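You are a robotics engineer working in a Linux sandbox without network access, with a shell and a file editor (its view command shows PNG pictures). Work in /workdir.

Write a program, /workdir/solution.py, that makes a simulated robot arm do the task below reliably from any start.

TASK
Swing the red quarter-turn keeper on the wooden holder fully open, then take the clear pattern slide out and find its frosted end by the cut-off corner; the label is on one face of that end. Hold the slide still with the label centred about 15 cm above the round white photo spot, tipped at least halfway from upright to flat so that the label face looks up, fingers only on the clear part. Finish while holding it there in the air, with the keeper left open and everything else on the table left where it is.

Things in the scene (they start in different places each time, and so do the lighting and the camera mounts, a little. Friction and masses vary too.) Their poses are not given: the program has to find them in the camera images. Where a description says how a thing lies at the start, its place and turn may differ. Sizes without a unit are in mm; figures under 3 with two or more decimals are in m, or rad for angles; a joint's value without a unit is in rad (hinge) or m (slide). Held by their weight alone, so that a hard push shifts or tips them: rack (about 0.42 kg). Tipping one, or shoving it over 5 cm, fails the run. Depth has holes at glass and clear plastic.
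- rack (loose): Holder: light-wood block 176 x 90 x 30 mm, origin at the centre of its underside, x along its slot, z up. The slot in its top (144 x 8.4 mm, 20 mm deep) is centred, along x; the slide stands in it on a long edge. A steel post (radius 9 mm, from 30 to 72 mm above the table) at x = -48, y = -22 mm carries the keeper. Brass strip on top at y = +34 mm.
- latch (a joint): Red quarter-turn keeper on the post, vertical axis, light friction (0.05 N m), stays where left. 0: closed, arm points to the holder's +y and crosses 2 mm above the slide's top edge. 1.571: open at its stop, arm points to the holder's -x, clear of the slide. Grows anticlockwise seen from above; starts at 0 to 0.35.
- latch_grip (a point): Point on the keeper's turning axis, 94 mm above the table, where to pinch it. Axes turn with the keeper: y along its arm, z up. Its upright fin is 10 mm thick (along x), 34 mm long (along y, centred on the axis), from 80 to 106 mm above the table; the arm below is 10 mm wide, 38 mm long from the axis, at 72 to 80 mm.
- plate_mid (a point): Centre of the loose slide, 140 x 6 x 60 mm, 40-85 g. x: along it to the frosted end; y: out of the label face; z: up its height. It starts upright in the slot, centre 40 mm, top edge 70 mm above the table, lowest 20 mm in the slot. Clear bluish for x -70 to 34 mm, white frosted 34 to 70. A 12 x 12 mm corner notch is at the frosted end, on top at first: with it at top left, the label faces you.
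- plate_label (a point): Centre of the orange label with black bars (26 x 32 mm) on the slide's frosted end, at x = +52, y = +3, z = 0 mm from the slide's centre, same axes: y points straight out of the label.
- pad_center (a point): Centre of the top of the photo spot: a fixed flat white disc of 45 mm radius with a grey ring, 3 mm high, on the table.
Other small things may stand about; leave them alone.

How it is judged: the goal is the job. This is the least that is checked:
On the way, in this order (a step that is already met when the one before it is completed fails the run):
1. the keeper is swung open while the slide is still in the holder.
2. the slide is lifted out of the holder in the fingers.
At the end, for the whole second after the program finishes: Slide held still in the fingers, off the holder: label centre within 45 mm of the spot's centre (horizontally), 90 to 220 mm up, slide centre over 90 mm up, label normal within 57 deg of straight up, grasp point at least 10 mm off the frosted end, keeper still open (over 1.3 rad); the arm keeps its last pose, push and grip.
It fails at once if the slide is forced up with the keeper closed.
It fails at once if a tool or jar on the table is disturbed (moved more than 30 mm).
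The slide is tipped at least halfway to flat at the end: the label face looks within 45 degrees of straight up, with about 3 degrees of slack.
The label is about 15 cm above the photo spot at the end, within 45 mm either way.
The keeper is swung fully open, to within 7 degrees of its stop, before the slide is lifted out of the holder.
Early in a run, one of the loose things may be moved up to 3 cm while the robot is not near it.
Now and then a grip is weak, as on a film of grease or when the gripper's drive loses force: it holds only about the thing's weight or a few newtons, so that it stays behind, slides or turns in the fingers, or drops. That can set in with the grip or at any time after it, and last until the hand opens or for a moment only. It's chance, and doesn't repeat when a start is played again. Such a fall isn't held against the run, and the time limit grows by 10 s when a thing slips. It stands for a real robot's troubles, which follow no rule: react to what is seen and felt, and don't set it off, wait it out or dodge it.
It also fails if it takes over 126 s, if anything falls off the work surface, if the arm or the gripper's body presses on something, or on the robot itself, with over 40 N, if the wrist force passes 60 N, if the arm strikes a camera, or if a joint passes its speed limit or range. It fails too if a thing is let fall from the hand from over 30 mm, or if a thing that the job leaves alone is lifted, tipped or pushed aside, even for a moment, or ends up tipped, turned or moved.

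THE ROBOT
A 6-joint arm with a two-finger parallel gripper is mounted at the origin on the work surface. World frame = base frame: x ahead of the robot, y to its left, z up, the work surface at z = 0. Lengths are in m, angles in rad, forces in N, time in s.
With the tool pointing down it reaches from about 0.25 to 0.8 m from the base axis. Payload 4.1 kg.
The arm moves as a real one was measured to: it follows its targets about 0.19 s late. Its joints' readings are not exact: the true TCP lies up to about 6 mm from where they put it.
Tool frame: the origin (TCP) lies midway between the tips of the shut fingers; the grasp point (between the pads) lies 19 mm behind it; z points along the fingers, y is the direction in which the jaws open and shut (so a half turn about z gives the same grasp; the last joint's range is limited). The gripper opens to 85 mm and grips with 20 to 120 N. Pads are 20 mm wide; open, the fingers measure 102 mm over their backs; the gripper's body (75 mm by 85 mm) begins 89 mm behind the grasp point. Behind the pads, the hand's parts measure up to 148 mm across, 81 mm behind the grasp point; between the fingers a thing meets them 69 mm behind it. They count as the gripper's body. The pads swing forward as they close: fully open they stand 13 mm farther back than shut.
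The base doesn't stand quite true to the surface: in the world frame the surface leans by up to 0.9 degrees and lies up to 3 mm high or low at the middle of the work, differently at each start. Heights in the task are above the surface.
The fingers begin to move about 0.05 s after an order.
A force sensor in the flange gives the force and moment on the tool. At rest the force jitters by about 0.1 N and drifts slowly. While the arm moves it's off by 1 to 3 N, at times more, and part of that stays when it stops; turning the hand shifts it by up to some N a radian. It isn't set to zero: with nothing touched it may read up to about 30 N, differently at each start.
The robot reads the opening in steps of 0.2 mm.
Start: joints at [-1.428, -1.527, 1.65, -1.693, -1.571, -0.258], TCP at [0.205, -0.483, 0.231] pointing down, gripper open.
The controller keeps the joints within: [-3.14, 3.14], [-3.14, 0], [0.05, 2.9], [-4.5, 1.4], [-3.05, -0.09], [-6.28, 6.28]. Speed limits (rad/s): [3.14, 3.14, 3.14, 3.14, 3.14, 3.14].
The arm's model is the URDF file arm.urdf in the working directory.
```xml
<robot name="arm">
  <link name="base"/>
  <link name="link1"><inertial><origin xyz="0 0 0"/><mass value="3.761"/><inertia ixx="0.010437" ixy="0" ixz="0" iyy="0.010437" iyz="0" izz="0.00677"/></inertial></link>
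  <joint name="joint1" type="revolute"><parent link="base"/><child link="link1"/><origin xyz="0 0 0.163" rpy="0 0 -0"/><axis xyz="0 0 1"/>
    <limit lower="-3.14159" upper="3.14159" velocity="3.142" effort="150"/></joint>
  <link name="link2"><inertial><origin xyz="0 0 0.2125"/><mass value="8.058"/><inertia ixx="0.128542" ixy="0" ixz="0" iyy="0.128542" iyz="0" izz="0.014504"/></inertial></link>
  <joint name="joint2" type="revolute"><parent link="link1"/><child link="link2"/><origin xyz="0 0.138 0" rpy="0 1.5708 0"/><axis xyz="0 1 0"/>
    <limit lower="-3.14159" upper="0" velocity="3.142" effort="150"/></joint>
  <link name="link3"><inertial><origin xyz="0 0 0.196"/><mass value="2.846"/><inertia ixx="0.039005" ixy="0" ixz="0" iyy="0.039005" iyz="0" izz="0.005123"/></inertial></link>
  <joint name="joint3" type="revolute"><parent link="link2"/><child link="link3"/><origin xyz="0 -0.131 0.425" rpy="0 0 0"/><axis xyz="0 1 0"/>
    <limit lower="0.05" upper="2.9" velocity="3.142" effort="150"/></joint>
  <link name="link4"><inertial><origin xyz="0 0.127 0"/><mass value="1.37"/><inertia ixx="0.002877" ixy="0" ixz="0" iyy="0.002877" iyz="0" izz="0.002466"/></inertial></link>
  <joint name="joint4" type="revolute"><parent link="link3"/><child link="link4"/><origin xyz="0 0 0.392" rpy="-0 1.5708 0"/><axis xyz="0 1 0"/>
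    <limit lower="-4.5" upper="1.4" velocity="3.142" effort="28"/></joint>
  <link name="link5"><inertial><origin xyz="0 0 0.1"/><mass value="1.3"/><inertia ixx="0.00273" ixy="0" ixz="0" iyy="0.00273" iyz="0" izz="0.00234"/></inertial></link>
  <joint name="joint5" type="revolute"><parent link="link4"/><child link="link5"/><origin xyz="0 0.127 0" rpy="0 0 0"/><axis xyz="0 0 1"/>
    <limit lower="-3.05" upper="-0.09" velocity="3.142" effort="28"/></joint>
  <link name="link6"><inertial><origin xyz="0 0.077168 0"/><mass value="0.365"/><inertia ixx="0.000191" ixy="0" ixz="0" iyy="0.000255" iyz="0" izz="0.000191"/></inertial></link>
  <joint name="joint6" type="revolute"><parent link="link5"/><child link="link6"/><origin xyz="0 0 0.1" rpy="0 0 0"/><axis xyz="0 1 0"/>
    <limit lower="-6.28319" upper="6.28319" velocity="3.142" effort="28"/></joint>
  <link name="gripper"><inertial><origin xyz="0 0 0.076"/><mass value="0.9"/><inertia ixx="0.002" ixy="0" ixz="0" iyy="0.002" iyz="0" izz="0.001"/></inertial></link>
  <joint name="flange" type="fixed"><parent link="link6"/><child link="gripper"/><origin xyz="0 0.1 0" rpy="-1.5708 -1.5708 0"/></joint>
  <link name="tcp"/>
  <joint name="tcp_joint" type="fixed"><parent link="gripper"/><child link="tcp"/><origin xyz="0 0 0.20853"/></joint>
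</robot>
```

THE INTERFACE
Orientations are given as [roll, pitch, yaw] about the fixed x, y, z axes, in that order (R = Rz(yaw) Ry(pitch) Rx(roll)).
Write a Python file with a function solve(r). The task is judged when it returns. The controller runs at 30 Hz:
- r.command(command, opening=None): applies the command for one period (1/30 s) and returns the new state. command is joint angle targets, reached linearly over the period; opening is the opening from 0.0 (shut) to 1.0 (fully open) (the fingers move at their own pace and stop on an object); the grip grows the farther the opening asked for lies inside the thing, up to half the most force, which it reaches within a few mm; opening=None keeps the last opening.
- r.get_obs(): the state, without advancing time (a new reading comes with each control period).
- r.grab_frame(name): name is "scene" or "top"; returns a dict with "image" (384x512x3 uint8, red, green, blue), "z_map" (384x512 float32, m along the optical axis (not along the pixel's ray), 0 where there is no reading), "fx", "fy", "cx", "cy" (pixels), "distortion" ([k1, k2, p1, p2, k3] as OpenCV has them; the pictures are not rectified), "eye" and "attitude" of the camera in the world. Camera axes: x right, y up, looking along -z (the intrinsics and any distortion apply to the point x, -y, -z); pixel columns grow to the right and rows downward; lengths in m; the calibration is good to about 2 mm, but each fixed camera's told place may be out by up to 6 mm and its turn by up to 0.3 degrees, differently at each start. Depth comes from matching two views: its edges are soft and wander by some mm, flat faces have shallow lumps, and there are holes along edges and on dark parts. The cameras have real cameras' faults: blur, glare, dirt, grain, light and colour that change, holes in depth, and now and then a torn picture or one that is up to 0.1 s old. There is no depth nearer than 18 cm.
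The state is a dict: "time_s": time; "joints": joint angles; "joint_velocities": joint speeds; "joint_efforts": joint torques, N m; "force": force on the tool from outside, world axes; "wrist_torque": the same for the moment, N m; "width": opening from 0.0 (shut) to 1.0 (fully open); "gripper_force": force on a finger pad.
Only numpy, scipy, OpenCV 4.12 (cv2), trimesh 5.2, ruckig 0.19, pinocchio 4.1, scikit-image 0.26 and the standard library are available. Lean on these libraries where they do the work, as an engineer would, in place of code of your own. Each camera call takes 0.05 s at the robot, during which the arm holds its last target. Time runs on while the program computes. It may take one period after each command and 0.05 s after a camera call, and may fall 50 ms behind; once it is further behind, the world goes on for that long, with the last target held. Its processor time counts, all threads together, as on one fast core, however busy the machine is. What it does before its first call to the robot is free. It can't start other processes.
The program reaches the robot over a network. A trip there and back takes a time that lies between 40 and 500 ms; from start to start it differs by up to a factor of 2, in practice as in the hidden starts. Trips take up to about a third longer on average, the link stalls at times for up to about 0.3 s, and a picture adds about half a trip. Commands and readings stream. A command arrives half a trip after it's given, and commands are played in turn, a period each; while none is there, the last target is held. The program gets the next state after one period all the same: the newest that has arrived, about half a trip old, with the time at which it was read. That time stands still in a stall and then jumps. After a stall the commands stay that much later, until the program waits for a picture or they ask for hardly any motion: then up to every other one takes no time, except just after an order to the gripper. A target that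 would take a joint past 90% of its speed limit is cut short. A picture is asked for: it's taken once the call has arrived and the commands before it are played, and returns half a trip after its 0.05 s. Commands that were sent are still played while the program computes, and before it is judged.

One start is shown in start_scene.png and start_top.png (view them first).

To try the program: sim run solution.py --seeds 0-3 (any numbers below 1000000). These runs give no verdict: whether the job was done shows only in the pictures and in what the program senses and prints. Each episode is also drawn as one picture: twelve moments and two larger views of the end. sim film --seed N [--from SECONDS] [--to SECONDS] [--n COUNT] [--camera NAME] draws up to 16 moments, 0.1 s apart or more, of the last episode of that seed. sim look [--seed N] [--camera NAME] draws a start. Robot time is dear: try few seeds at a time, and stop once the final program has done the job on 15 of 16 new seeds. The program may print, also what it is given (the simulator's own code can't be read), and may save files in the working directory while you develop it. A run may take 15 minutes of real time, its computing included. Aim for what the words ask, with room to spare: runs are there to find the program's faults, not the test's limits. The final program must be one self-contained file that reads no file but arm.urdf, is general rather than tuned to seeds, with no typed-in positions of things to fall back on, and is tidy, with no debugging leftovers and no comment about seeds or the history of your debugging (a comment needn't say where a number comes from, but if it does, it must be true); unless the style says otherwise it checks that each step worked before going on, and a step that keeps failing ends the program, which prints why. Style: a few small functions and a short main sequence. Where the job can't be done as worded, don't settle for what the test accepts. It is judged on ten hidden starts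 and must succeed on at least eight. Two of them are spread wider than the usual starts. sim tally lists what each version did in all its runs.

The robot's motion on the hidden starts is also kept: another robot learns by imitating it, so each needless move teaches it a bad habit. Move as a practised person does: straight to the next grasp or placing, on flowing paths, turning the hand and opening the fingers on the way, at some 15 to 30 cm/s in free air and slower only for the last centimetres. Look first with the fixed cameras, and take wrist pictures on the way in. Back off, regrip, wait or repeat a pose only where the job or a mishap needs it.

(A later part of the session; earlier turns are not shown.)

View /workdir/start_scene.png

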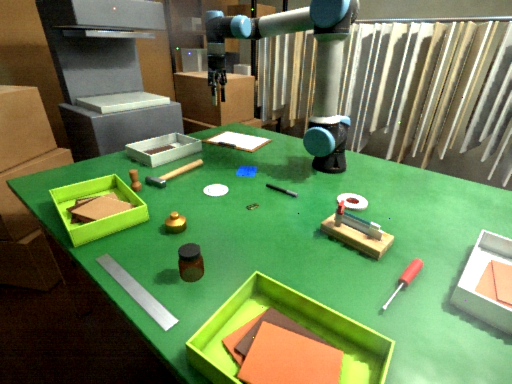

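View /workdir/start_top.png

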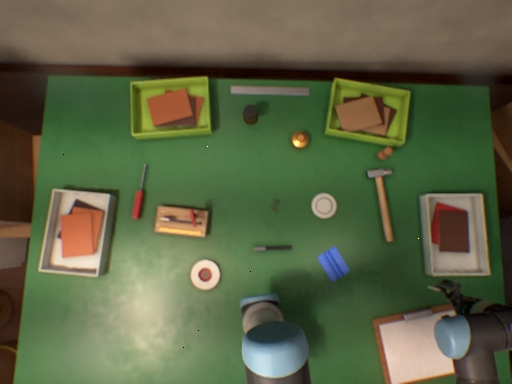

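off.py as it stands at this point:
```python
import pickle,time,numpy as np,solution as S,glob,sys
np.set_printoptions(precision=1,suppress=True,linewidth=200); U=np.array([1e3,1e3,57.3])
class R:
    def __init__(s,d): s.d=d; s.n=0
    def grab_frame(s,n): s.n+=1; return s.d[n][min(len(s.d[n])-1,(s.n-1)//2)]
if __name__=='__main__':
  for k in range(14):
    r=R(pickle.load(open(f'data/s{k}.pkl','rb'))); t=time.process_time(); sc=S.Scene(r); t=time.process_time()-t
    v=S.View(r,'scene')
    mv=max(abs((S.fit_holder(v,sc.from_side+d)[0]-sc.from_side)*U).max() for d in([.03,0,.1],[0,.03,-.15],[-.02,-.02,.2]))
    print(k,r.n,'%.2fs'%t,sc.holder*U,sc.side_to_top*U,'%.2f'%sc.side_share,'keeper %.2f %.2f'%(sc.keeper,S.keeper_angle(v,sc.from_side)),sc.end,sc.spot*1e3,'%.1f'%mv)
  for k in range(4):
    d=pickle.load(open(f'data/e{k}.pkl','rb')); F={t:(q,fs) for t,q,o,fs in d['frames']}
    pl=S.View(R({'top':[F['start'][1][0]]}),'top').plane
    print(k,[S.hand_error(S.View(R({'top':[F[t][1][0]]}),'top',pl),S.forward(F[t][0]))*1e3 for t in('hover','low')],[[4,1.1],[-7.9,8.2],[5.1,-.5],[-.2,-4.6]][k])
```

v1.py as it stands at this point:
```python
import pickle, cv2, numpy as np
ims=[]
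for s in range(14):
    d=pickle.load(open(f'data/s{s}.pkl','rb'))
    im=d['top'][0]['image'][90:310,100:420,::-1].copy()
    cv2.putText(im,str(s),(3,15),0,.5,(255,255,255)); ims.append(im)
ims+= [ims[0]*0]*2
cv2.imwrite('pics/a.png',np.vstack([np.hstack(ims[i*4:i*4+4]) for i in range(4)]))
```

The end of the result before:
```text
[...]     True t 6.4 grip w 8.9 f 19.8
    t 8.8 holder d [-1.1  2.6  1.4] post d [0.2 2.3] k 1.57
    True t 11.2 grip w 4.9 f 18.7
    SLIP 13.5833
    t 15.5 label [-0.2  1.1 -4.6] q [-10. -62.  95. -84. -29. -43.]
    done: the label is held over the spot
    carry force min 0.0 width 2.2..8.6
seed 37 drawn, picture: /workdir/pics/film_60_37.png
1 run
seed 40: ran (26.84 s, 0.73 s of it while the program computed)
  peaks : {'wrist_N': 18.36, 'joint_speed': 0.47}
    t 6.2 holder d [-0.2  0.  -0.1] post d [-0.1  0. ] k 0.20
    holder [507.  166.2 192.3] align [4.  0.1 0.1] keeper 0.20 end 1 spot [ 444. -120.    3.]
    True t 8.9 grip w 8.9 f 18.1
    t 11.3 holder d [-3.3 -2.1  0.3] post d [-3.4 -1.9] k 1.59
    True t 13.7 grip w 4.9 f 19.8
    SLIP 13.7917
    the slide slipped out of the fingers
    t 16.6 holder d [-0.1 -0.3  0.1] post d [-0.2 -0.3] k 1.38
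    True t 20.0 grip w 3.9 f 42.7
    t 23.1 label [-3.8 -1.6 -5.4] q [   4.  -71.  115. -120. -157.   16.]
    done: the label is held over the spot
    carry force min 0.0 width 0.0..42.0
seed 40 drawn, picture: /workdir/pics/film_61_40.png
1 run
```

```bash
cd /workdir; cat > v8.py <<'E'
from off import *
import cv2
rows=[]
for k in (38,39):
    F=pickle.load(open(f'data/k{k}.pkl','rb'))['frames']; V=lambda x,pl=None:S.View(R({x[0]:[x[3]]}),x[0],pl)
    T=V(F[0]); p=S.fit_holder(T,S.find_holder(T))[0]; pl=V(F[1]).plane; row=[]
    for x in [x for x in F if x[0]=='scene']:
        v=V(x,pl); p=S.fit_holder(v,p)[0]; a=S.keeper_angle(v,p); c=v.project(S.place(p,S.POST+[0,0,.07])).astype(int); h=35
        im=cv2.resize(x[3]['image'][c[1]-h:c[1]+h,c[0]-h:c[0]+h,::-1],(280,280),interpolation=cv2.INTER_CUBIC)
        for part in S.KEEPER:
            for u in v.project(S.place(p,S.POST+part@S.rot('z',a).T)): cv2.circle(im,tuple(np.round((u-c+h+.5)*4-.5).astype(int).tolist()),1,(255,255,0),-1)
        cv2.putText(im,'t%.1f a%.2f'%(x[2],a),(3,270),0,.6,(255,255,255)); row.append(im)
    rows.append(np.hstack((row+[row[0]*0]*6)[:6]))
cv2.imwrite('pics/a.png',np.vstack(rows))
E
python v8.py; cat solution.py; python -m pyflakes solution.py 2>&1 | head; awk 'length>120' solution.py
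```

View /workdir/pics/a.png

```text
"""Open the keeper, take the slide out and hold its label, face up, over the photo spot.

A holder pose is (x, y, yaw). Points on things are (x, y, height above the table).
"""
import itertools

import cv2
import numpy as np
import pinocchio as pin
import ruckig
from scipy import ndimage
from scipy.interpolate import BSpline
from scipy.optimize import least_squares
from scipy.spatial.transform import Rotation


def box(xs, ys, zs):
    return np.array(list(itertools.product(xs, ys, zs)), float)


BLOCK = box((-.088, .088), (-.045, .045), (0, .03))
POST = np.array([-.048, -.022, 0])
KEEPER = box((-.005, .005), (-.017, .017), (.08, .106)), box((-.005, .005), (0, .038), (.072, .08))
FIN, GLASS = .01, .006                     # thickness of the keeper's fin and of the slide
OPEN = 1.571                               # the keeper's stop
HOVER, PINCH = .135, .087                  # fingertip heights over and on the keeper's fin
GRASP = np.array([.003, 0, .042])          # fingertips on the slide, in the holder's axes
LABEL = np.array([.052, .003, .04])        # label on the standing slide, x to its frosted end
SHOW_HEIGHT, SHOW_TILT = .15, np.radians(68)
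CAP_HEIGHT, CAP_REACH = .333, .002         # centre of the blue wrist cap: above the TCP, and away from the base
STROKE, GAP = .085, .042                   # jaws fully open, and open to pass over a thing
PERIOD, LAG = 1 / 30, .2
TRIES = 3

MODEL = pin.buildModelFromUrdf("arm.urdf")
DATA, TCP = MODEL.createData(), MODEL.getFrameId("tcp")


class Failed(Exception):
    """A step that cannot be completed; the text says why."""


def rot(axis, angle):
    return pin.rpy.rpyToMatrix(*(angle * np.eye(3)["xyz".index(axis)]))


def place(pose, points):
    return np.asarray(points) @ rot("z", pose[2]).T + [pose[0], pose[1], 0]


def wrap(angle, period=2 * np.pi):
    return (angle + period / 2) % period - period / 2


def alike(pose, other, distance, angle):
    return np.linalg.norm((pose - other)[:2]) < distance and abs(pose[2] - other[2]) < angle


# ---------------------------------------------------------------- seeing

class View:
    """One picture, with its depth as world points and the table's plane as this camera sees it."""

    def __init__(self, r, name, plane=None):
        f = r.grab_frame(name)
        self.K = np.array([[f["fx"], 0, f["cx"]], [0, f["fy"], f["cy"]], [0, 0, 1]])
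        self.distortion, self.eye = np.asarray(f["distortion"], float), np.asarray(f["eye"], float)
        self.axes = Rotation.from_euler("xyz", f["attitude"]).as_matrix() * [1, -1, -1]
        self.red, self.green, self.blue = cv2.split(cv2.GaussianBlur(np.float32(f["image"]), (0, 0), .7))
        self.warmth = self.red - self.green
        self.holes = np.float32(f["z_map"] == 0)
        pixels = np.float32(np.dstack(np.indices(self.holes.shape)[::-1]))
        rays = cv2.undistortPoints(pixels.reshape(-1, 1, 2), self.K, self.distortion).reshape(pixels.shape)
        rays = np.dstack([rays, np.ones_like(self.holes)]) @ self.axes.T
        self.points = self.eye + rays * np.where(self.holes, np.nan, f["z_map"])[..., None]
        self.plane = fit_table(self.points[::3, ::3].reshape(-1, 3)) if plane is None else plane
        self.points[..., 2] -= self.points[..., :2] @ self.plane[:2] + self.plane[2]
        self.height = self.points[..., 2]

    def project(self, points):
        local = (to_world(points, self.plane).reshape(-1, 3) - self.eye) @ self.axes
        uv = cv2.projectPoints(local, np.zeros(3), np.zeros(3), self.K, self.distortion)[0]
        return uv.reshape(np.shape(points)[:-1] + (2,))


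def to_world(points, plane):
    points = np.array(points, float)
    points[..., 2] += points[..., :2] @ plane[:2] + plane[2]
    return points


def sample(image, uv):
    return ndimage.map_coordinates(image, [uv[..., 1], uv[..., 0]], order=1, mode="nearest")


def fit_table(points):
    """The table in front of the robot as z = a x + b y + c."""
    x, y, z = points[(abs(points - [.5, 0, 0]) < [.25, .45, .04]).all(axis=1)].T
    terms, plane = np.c_[x, y, np.ones_like(x)], np.array([0, 0, np.median(z)])
    for tolerance in (.015, .008, .005, .004):
        flat = abs(terms @ plane - z) < tolerance
        plane = np.linalg.lstsq(terms[flat], z[flat], rcond=None)[0]
    return plane


def best_by_depth(view, poses):
    """Of the poses, the one whose footprint takes in most of the block's top and least of the table."""
    near = np.linalg.norm(view.points[..., :2] - poses[:, :2].mean(axis=0), axis=2) < .17
    weight = 1. * (abs(view.height[near] - .03) < .011) - (view.height[near] < .011)
    points, scores = view.points[near], np.zeros(len(poses))
    for yaw in np.unique(poses[:, 2]):
        same, axes = poses[:, 2] == yaw, rot("z", yaw)[:2, :2]
        (x, y), (cx, cy) = (points[:, :2] @ axes).T, (poses[same, :2] @ axes).T
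        scores[same] = ((abs(x - cx[:, None]) < BLOCK[-1, 0]) & (abs(y - cy[:, None]) < BLOCK[-1, 1])) @ weight
    return scores.max(), poses[scores.argmax()]


def find_holder(view):
    """Rough pose: a tall red thing with the block's top lying around it."""
    keepers, count = ndimage.label((view.warmth > 15) & (abs(view.height - .097) < .022))
    options = [(0, None)]
    for blob in range(1, count + 1):
        post = view.points[keepers == blob].mean(axis=0)
        yaws = np.radians(np.arange(0, 360, 5))
        options.append(best_by_depth(view, np.array([[*(post - rot("z", yaw) @ POST)[:2], yaw] for yaw in yaws])))
    return max(options, key=lambda option: option[0])[1]


def outline(view, pose):
    """Points along the block's silhouette and their outward normals in the picture."""
    uv = view.project(place(pose, BLOCK))
    hull = cv2.convexHull(np.float32(uv), returnPoints=False).ravel()
    points, normals = [], []
    for a, b in zip(hull, np.roll(hull, -1)):
        length = np.linalg.norm(uv[b] - uv[a])
        for share in np.arange(2, length - 2, 1.5) / length:
            points.append(BLOCK[a] + share * (BLOCK[b] - BLOCK[a]))
            normals.append((uv[b] - uv[a])[::-1] * [1, -1] / length)
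    return np.array(points), np.array(normals)


def edge_strength(view, uv, normals):
    """How clearly wood gives way to table across each pixel position, in shade as in light."""
    step = np.array([np.sqrt(sample(c, uv - normals) + 5) - np.sqrt(sample(c, uv + normals) + 5)
                     for c in (view.red, view.green, view.blue)])
    return np.where(step[0] - step[1] > .1, step[0] - step[1] + .08 * np.linalg.norm(step, axis=0), 0)


def fit_holder(view, guess):
    """The holder's pose within 4 cm of the guess, and the share of its outline that fits."""
    shifts = np.linspace(-.04, .04, 15)
    pose = best_by_depth(view, guess + box(shifts, shifts, np.linspace(-.24, .24, 7)))[1]
    for reach in (3, 2, 2):
        points, normals = outline(view, pose)
        lines = view.project(place(pose, points)) + np.arange(-reach, reach + .1, .25)[:, None, None] * normals
        strength = edge_strength(view, lines, normals)
        peak = strength.argmax(axis=0)
        found = (strength.max(axis=0) > .27) & (peak > 0) & (peak < len(lines) - 1)
        edges = lines[peak, np.arange(len(peak))]

        def misfit(p):                     # p[3]: pixels by which blur swells the outline
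            return np.r_[((view.project(place(p, points)) - edges) * normals).sum(axis=1)[found] + p[3], p[3]]

        fit = least_squares(misfit, np.r_[pose, 0], loss="soft_l1", f_scale=reach / 4, x_scale=[.003, .003, .04, 1])
        pose = fit.x[:3]
    return pose, np.sum(abs(fit.fun[:-1]) < 1) / len(points)


def keeper_angle(view, pose):
    """The angle at which the keeper's silhouette best matches the red in the picture."""
    half, zoom = 25, 4
    centre = view.project(place(pose, POST + [0, 0, .09]))
    redness = (view.warmth - abs(view.green - view.blue)).clip(0)
    patch = sample(redness, centre - half + np.dstack(np.indices((2 * half * zoom,) * 2)[::-1]) / zoom)

    def match(angle):
        mask = np.zeros(patch.shape, np.float32)
        for part in KEEPER:
            uv = (view.project(place(pose, POST + part @ rot("z", angle).T)) - centre + half) * zoom
            cv2.fillConvexPoly(mask, cv2.convexHull(np.int32(uv.round())), 1)
        return cv2.matchTemplate(patch, mask[zoom:-zoom, zoom:-zoom], cv2.TM_CCORR_NORMED).max()

    return max(np.linspace(0, OPEN, 25), key=match)


def frosted_end(view, pose):
    """+1 or -1: the end of the holder's x axis where the slide is white and gives depth."""
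    def frostiness(end):
        uv = view.project(place(pose, box(end * np.linspace(.038, .066, 15), [0], [.05, .058])))
        return np.percentile(sample(view.blue, uv), 75) / 255 - sample(view.holes, uv).mean()

    return max((1, -1), key=frostiness)


def slide_stands(view, pose):
    """Whether the clear glass, which gives no depth, rises from the slot."""
    uv = view.project(place(pose, box(np.linspace(-.03, .03, 13), [0], [.055, .062])))
    return sample(ndimage.maximum_filter(view.holes, 3), uv).mean() > .5


def find_spot(views):
    """Centre of the flat, evenly white disc on the table."""
    cell = .004
    grid = np.dstack(np.meshgrid(np.arange(.1, .9, cell), np.arange(-.6, .6, cell), [.003], indexing="ij"))
    radius = np.hypot(*np.mgrid[-15:16, -15:16]) * cell
    disc, rim = (np.float32(m / m.sum()) for m in (radius < .04, (radius > .05) & (radius < .06)))
    score = 0
    for view in views:
        uv = view.project(grid)
        white = sample(np.minimum(view.red, view.blue), uv)
        inner, outer = cv2.filter2D(white, -1, disc), cv2.filter2D(white, -1, rim)
        spread = sum(np.sqrt(abs(cv2.filter2D(white ** 2, -1, k) - m ** 2)) for k, m in ((disc, inner), (rim, outer)))
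        raised = cv2.filter2D(sample(np.float32(view.height > .012), uv), -1, disc)
        score = score + (inner - outer - spread).clip(0) * (raised < .2)
    return grid[np.unravel_index(score.argmax(), score.shape)] if score.max() > 25 else None


def hand_error(view, hand):
    """Where the top camera sees the wrist cap, less where the joints put it; None if it isn't clear."""
    told = hand.translation + np.r_[CAP_REACH * hand.translation[:2] / np.hypot(*hand.translation[:2]), CAP_HEIGHT]
    told[2] -= view.plane @ [*told[:2], 1]
    angles, radii = np.linspace(0, 2 * np.pi, 48, endpoint=False), np.arange(.02, .06, .0005)
    spokes, centre = np.c_[np.cos(angles), np.sin(angles), 0 * angles], told.copy()
    for _ in range(2):
        blueness = sample(view.blue - view.red, view.project(centre + radii[:, None, None] * spokes))
        rim = (centre + radii[(blueness[:-8] - blueness[8:]).argmax(axis=0) + 4, None] * spokes)[:, :2]
        fit = least_squares(lambda p: np.linalg.norm(rim - p[:2], axis=1) - p[2], np.r_[centre[:2], .038],
                            loss="cauchy", f_scale=.001)
        centre[:2] = fit.x[:2]
    clear = np.median(abs(fit.fun)) < .0015 and np.linalg.norm(centre - told) < .02
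    return (centre - told)[:2] if clear else None


def find_label(view, expected):
    """Centre of the orange label in the air near the expected point, or None."""
    near = (np.linalg.norm(view.points - expected, axis=2) < .1) & (view.height > .09)
    orange = near & (view.warmth > .15 * view.red + 5) & (view.green - view.blue > .08 * view.red)
    return np.median(view.points[orange], axis=0) if orange.sum() >= 10 else None


class Scene:
    """What the cameras have found. The side camera follows the holder once the arm hides it from above."""

    def __init__(self, r):
        self.r = r
        for apart in (.013, .022, .022):           # how far the two cameras may disagree
            top, side = View(r, "top"), View(r, "scene")
            rough, self.spot = find_holder(top), find_spot([top, side])
            if rough is None or self.spot is None:
                continue
            self.first_top, top_share = fit_holder(top, rough)
            self.first_side, side_share = fit_holder(side, self.first_top)
            if top_share > .7 and side_share > .3 and alike(self.first_top, self.first_side, apart, .1):
                break
        else:
            raise Failed("the holder and the photo spot could not be made out")
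        self.planes = {"top": top.plane, "scene": side.plane}
        self.plane = (top.plane + side.plane) / 2
        self.plane[2] -= .7 * (self.plane @ [.5, 0, 1])         # the base's height is surer than the cameras'
        self.seen = self.first_side                             # latest pose from the side camera
        self.offset = (self.first_top - self.seen) * [.5, .5, 1]        # from that to the arm's coordinates
        self.keeper, self.end = keeper_angle(top, self.first_top), frosted_end(top, self.first_top)

    @property
    def holder(self):
        return self.seen + self.offset

    def on_holder(self, point):
        return to_world(place(self.holder, point), self.plane)

    def look(self, camera):
        return View(self.r, camera, self.planes[camera])

    def follow_holder(self):
        """Update the holder's pose; a large change has to show in two pictures."""
        last = self.seen
        for _ in range(TRIES + 1):
            view = self.look("scene")
            pose, share = fit_holder(view, self.seen)
            if share > .25:
                if alike(pose, self.seen, .008, .06) or alike(pose, last, .008, .06):
                    self.seen = pose
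                    return view
                last = pose
        raise Failed("the holder was lost from sight")

    def align_with(self, hand):
        """Refine the offset from the top camera's sight of the hand as it hangs over the holder."""
        error = hand_error(self.look("top"), hand)
        if error is not None:
            moved = not alike(self.seen, self.first_side, .005, .05)
            self.offset = self.first_top - [*error, 0] - (self.first_side if moved else self.seen)


# ---------------------------------------------------------------- moving

def forward(q):
    pin.framesForwardKinematics(MODEL, DATA, q)
    return DATA.oMf[TCP].copy()


def joint_path(q, poses):
    """Joints for each pose in turn, starting from q; None if one is out of reach or near a joint's limit."""
    path = [q]
    for pose in poses:
        swing = np.arctan2(*pose.translation[1::-1]) - np.arctan2(*forward(q).translation[1::-1])
        q = q + swing * np.array([1, 0, 0, 0, 0, 1])
        for _ in range(60):
            error = pin.log6(forward(q).actInv(pose)).vector
            if abs(error).max() < 1e-6:
                break
            J = pin.computeFrameJacobian(MODEL, DATA, q, TCP)
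            step = np.linalg.solve(J.T @ J + 1e-5 * np.eye(6), J.T @ error)
            q = q + step / max(1, abs(step).max() / .4)
        else:
            return None
        if (q < MODEL.lowerPositionLimit + .1).any() or (q > MODEL.upperPositionLimit - .1).any():
            return None
        path.append(q)
    return np.array(path)


def hand_pose(position, yaw, tilt=0.):
    """Fingers down and jaws across the direction yaw, then tilted about that direction."""
    return pin.SE3(rot("z", yaw) @ rot("x", np.pi + tilt), np.array(position, float))


class Arm:
    def __init__(self, r):
        self.r, self.state = r, r.get_obs()
        self.q, self.gap = np.array(self.state["joints"]), STROKE

    @property
    def pose(self):
        return forward(self.q)

    @property
    def yaw(self):
        return np.arctan2(*self.pose.rotation[1::-1, 0])

    @property
    def width(self):
        return self.state["width"] * STROKE

    def nearest_yaw(self, yaw):
        return self.yaw + wrap(yaw - self.yaw, np.pi)

    def has_something(self):
        return self.width > .0012

    def pinches(self, thickness, force):
        return self.state["gripper_force"] > force and self.has_something() and self.width < thickness + .0015

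    def step(self):
        self.state = self.r.command(self.q, self.gap / STROKE)

    def wait(self, seconds):
        for _ in range(round(seconds / PERIOD)):
            self.step()

    def jaws(self, gap, speed=.07):
        for self.gap in np.linspace(self.gap, gap, int(abs(gap - self.gap) / speed / PERIOD) + 2)[1:]:
            self.step()

    def grip(self, thickness, squeeze):
        """Close on a thing. True once the readings show it firmly between the pads."""
        self.jaws(thickness - squeeze)
        for _ in range(round(1.8 / PERIOD)):
            self.step()
            if self.pinches(thickness, force=12):
                return True
        return False

    def move(self, *poses, speed=.28, gap=None, going=lambda: True):
        """Flow past the poses to the last, setting the jaws on the way; brake if going() turns false."""
        corners = joint_path(self.q, poses)
        if corners is None:
            raise Failed("the hand cannot reach %s" % poses[-1].translation.round(2))
        degree = min(2, len(poses))
        curve = BSpline(np.pad(np.linspace(0, 1, len(corners) - degree + 1), degree, "edge"), corners, degree)
        knots = np.linspace(0, 1, 120)
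        travel = np.linalg.norm(np.diff([forward(q).translation for q in curve(knots)], axis=0), axis=1)
        turning = abs(np.diff(curve(knots), axis=0)).max(axis=1)
        clock = np.r_[0, np.cumsum(np.hypot(travel / speed, turning / 1.5))]      # time at full pace
        timer, want, now = ruckig.Ruckig(1, PERIOD), ruckig.InputParameter(1), ruckig.OutputParameter(1)
        want.target_position, want.max_velocity, want.max_acceleration, want.max_jerk = [clock[-1]], [1], [2.5], [12]
        gaps, result, unbroken = (self.gap, self.gap if gap is None else gap), ruckig.Result.Working, True
        while result == ruckig.Result.Working:
            if unbroken and not going():
                want.control_interface, unbroken = ruckig.ControlInterface.Velocity, False
            result = timer.update(want, now)
            now.pass_to_input(want)
            self.q = curve(np.interp(now.new_position[0], clock, knots))
            self.gap = np.interp(now.new_position[0], (0, .6 * clock[-1]), gaps)
            self.step()
        return unbroken


# ---------------------------------------------------------------- the job

def turn_keeper(arm, scene):
    """Turn the pinched fin to its stop. True once the fin, square in the jaws, is seen to be there."""
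    def still_to_turn():
        return wrap(scene.holder[2] + OPEN + np.pi / 4 - arm.yaw, np.pi) + np.pi / 4

    centre = arm.pose.translation - [0, 0, .0015]       # leaning on the holder keeps it from turning too
    for _ in range(TRIES):
        arm.move(hand_pose(centre, arm.yaw), hand_pose(centre, arm.yaw + still_to_turn() + .025))
        arm.wait(LAG)
        scene.follow_holder()
        arm.step()
        if not arm.pinches(FIN, force=1):
            return False
        if still_to_turn() < .04:
            jaw = arm.pose.rotation[:2, 1]              # the post is now midway between the jaws
            scene.offset[:2] += jaw * (jaw @ (centre - scene.on_holder(POST))[:2])
            return True
    return False


def open_keeper(arm, scene):
    def on_axis(height, yaw=None):
        yaw = arm.nearest_yaw(scene.holder[2] + scene.keeper + np.pi / 2) if yaw is None else yaw
        return hand_pose(scene.on_holder(POST + [0, 0, height]), yaw)

    arm.move(on_axis(HOVER), gap=GAP)
    arm.wait(LAG)
    scene.follow_holder()
    scene.align_with(arm.pose)
    for _ in range(TRIES):
        arm.move(on_axis(HOVER - .01), on_axis(HOVER - .02), on_axis(PINCH), speed=.15)
        if arm.grip(FIN, squeeze=.0017) and turn_keeper(arm, scene):
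            return arm.jaws(.025, speed=.15)
        print("the keeper is not open yet")
        arm.jaws(GAP, speed=.15)
        arm.move(on_axis(HOVER, arm.yaw))
        arm.wait(LAG)
        scene.keeper = keeper_angle(scene.follow_holder(), scene.seen)
    raise Failed("the keeper would not open")


def grasp_slide(arm, scene, via):
    """Pass the point via, come down on the middle of the slide's clear part and grip it."""
    yaw = arm.nearest_yaw(scene.holder[2])
    way = via, [*GRASP[:2], PINCH + .005], GRASP
    arm.move(*(hand_pose(scene.on_holder(point), yaw) for point in way), speed=.18, gap=GAP)
    for _ in range(TRIES):
        if arm.grip(GLASS, squeeze=GLASS):
            return
        print("no firm grip on the slide yet")
        arm.jaws(GAP, speed=.15)
    raise Failed("the slide could not be gripped")


def carry_poses(arm, scene):
    """The shortest way up out of the slot and over to the spot, tipping the slide about its level long axis."""
    start, yaw = arm.pose, arm.yaw
    label = start.actInv(scene.on_holder(LABEL * [scene.end, scene.end, 1]))
    tilt = SHOW_TILT * scene.end * np.sign(np.cos(yaw - scene.holder[2]))
    target = to_world(scene.spot + [0, 0, SHOW_HEIGHT], scene.plane)
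    lift = [hand_pose(start.translation + [0, 0, rise], yaw) for rise in (.04, .08)]
    top, options = start.translation + [0, 0, .135], []
    for turn in np.radians(np.arange(-180, 181, 15)):
        end = target - hand_pose(target, yaw + turn, tilt).rotation @ label
        poses = lift + [hand_pose(top + s * (end - top) + [0, 0, .06 * s * (1 - s)], yaw + s * turn, s * tilt)
                        for s in np.linspace(0, 1, 5)]
        path = joint_path(arm.q, poses)
        if path is not None and path[:, 2].max() < 2.5:
            options.append((np.linalg.norm(np.diff(path, axis=0) * [2, 2, 2, 1, 1, .6], axis=1).sum(), poses))
    if not options:
        raise Failed("the arm cannot hold the slide over the spot")
    return min(options, key=lambda option: option[0])[1]


def centre_label(arm, scene):
    """See that the label is up over the spot, and shift the hand if the slide has slipped in the fingers."""
    target = scene.spot + [0, 0, SHOW_HEIGHT]
    for camera in ("top", "scene") * 2:
        arm.wait(LAG)
        label = find_label(scene.look(camera), target)
        arm.step()
        if not arm.has_something():
            return False
        if label is not None:
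            if np.linalg.norm(target - label) < .022:
                return True
            arm.move(pin.SE3(arm.pose.rotation, arm.pose.translation + target - label))
    raise Failed("the slide is held, but its label was not seen over the spot")


def show_slide(arm, scene):
    via = POST + [.036, .001, PINCH + .005]             # straight off the end of the open keeper's fin
    for _ in range(TRIES):
        grasp_slide(arm, scene, via)
        if arm.move(*carry_poses(arm, scene), going=arm.has_something) and centre_label(arm, scene):
            return
        print("the slide slipped out of the fingers")
        if not slide_stands(scene.follow_holder(), scene.seen):
            raise Failed("the slide fell outside its slot, where this grasp cannot take it")
        via = [*GRASP[:2], HOVER + .02]
    raise Failed("the slide kept slipping")


def solve(r):
    try:
        arm, scene = Arm(r), Scene(r)
        open_keeper(arm, scene)
        show_slide(arm, scene)
        print("done: the label is held over the spot")
    except Failed as reason:
        print("stopped:", reason)
```

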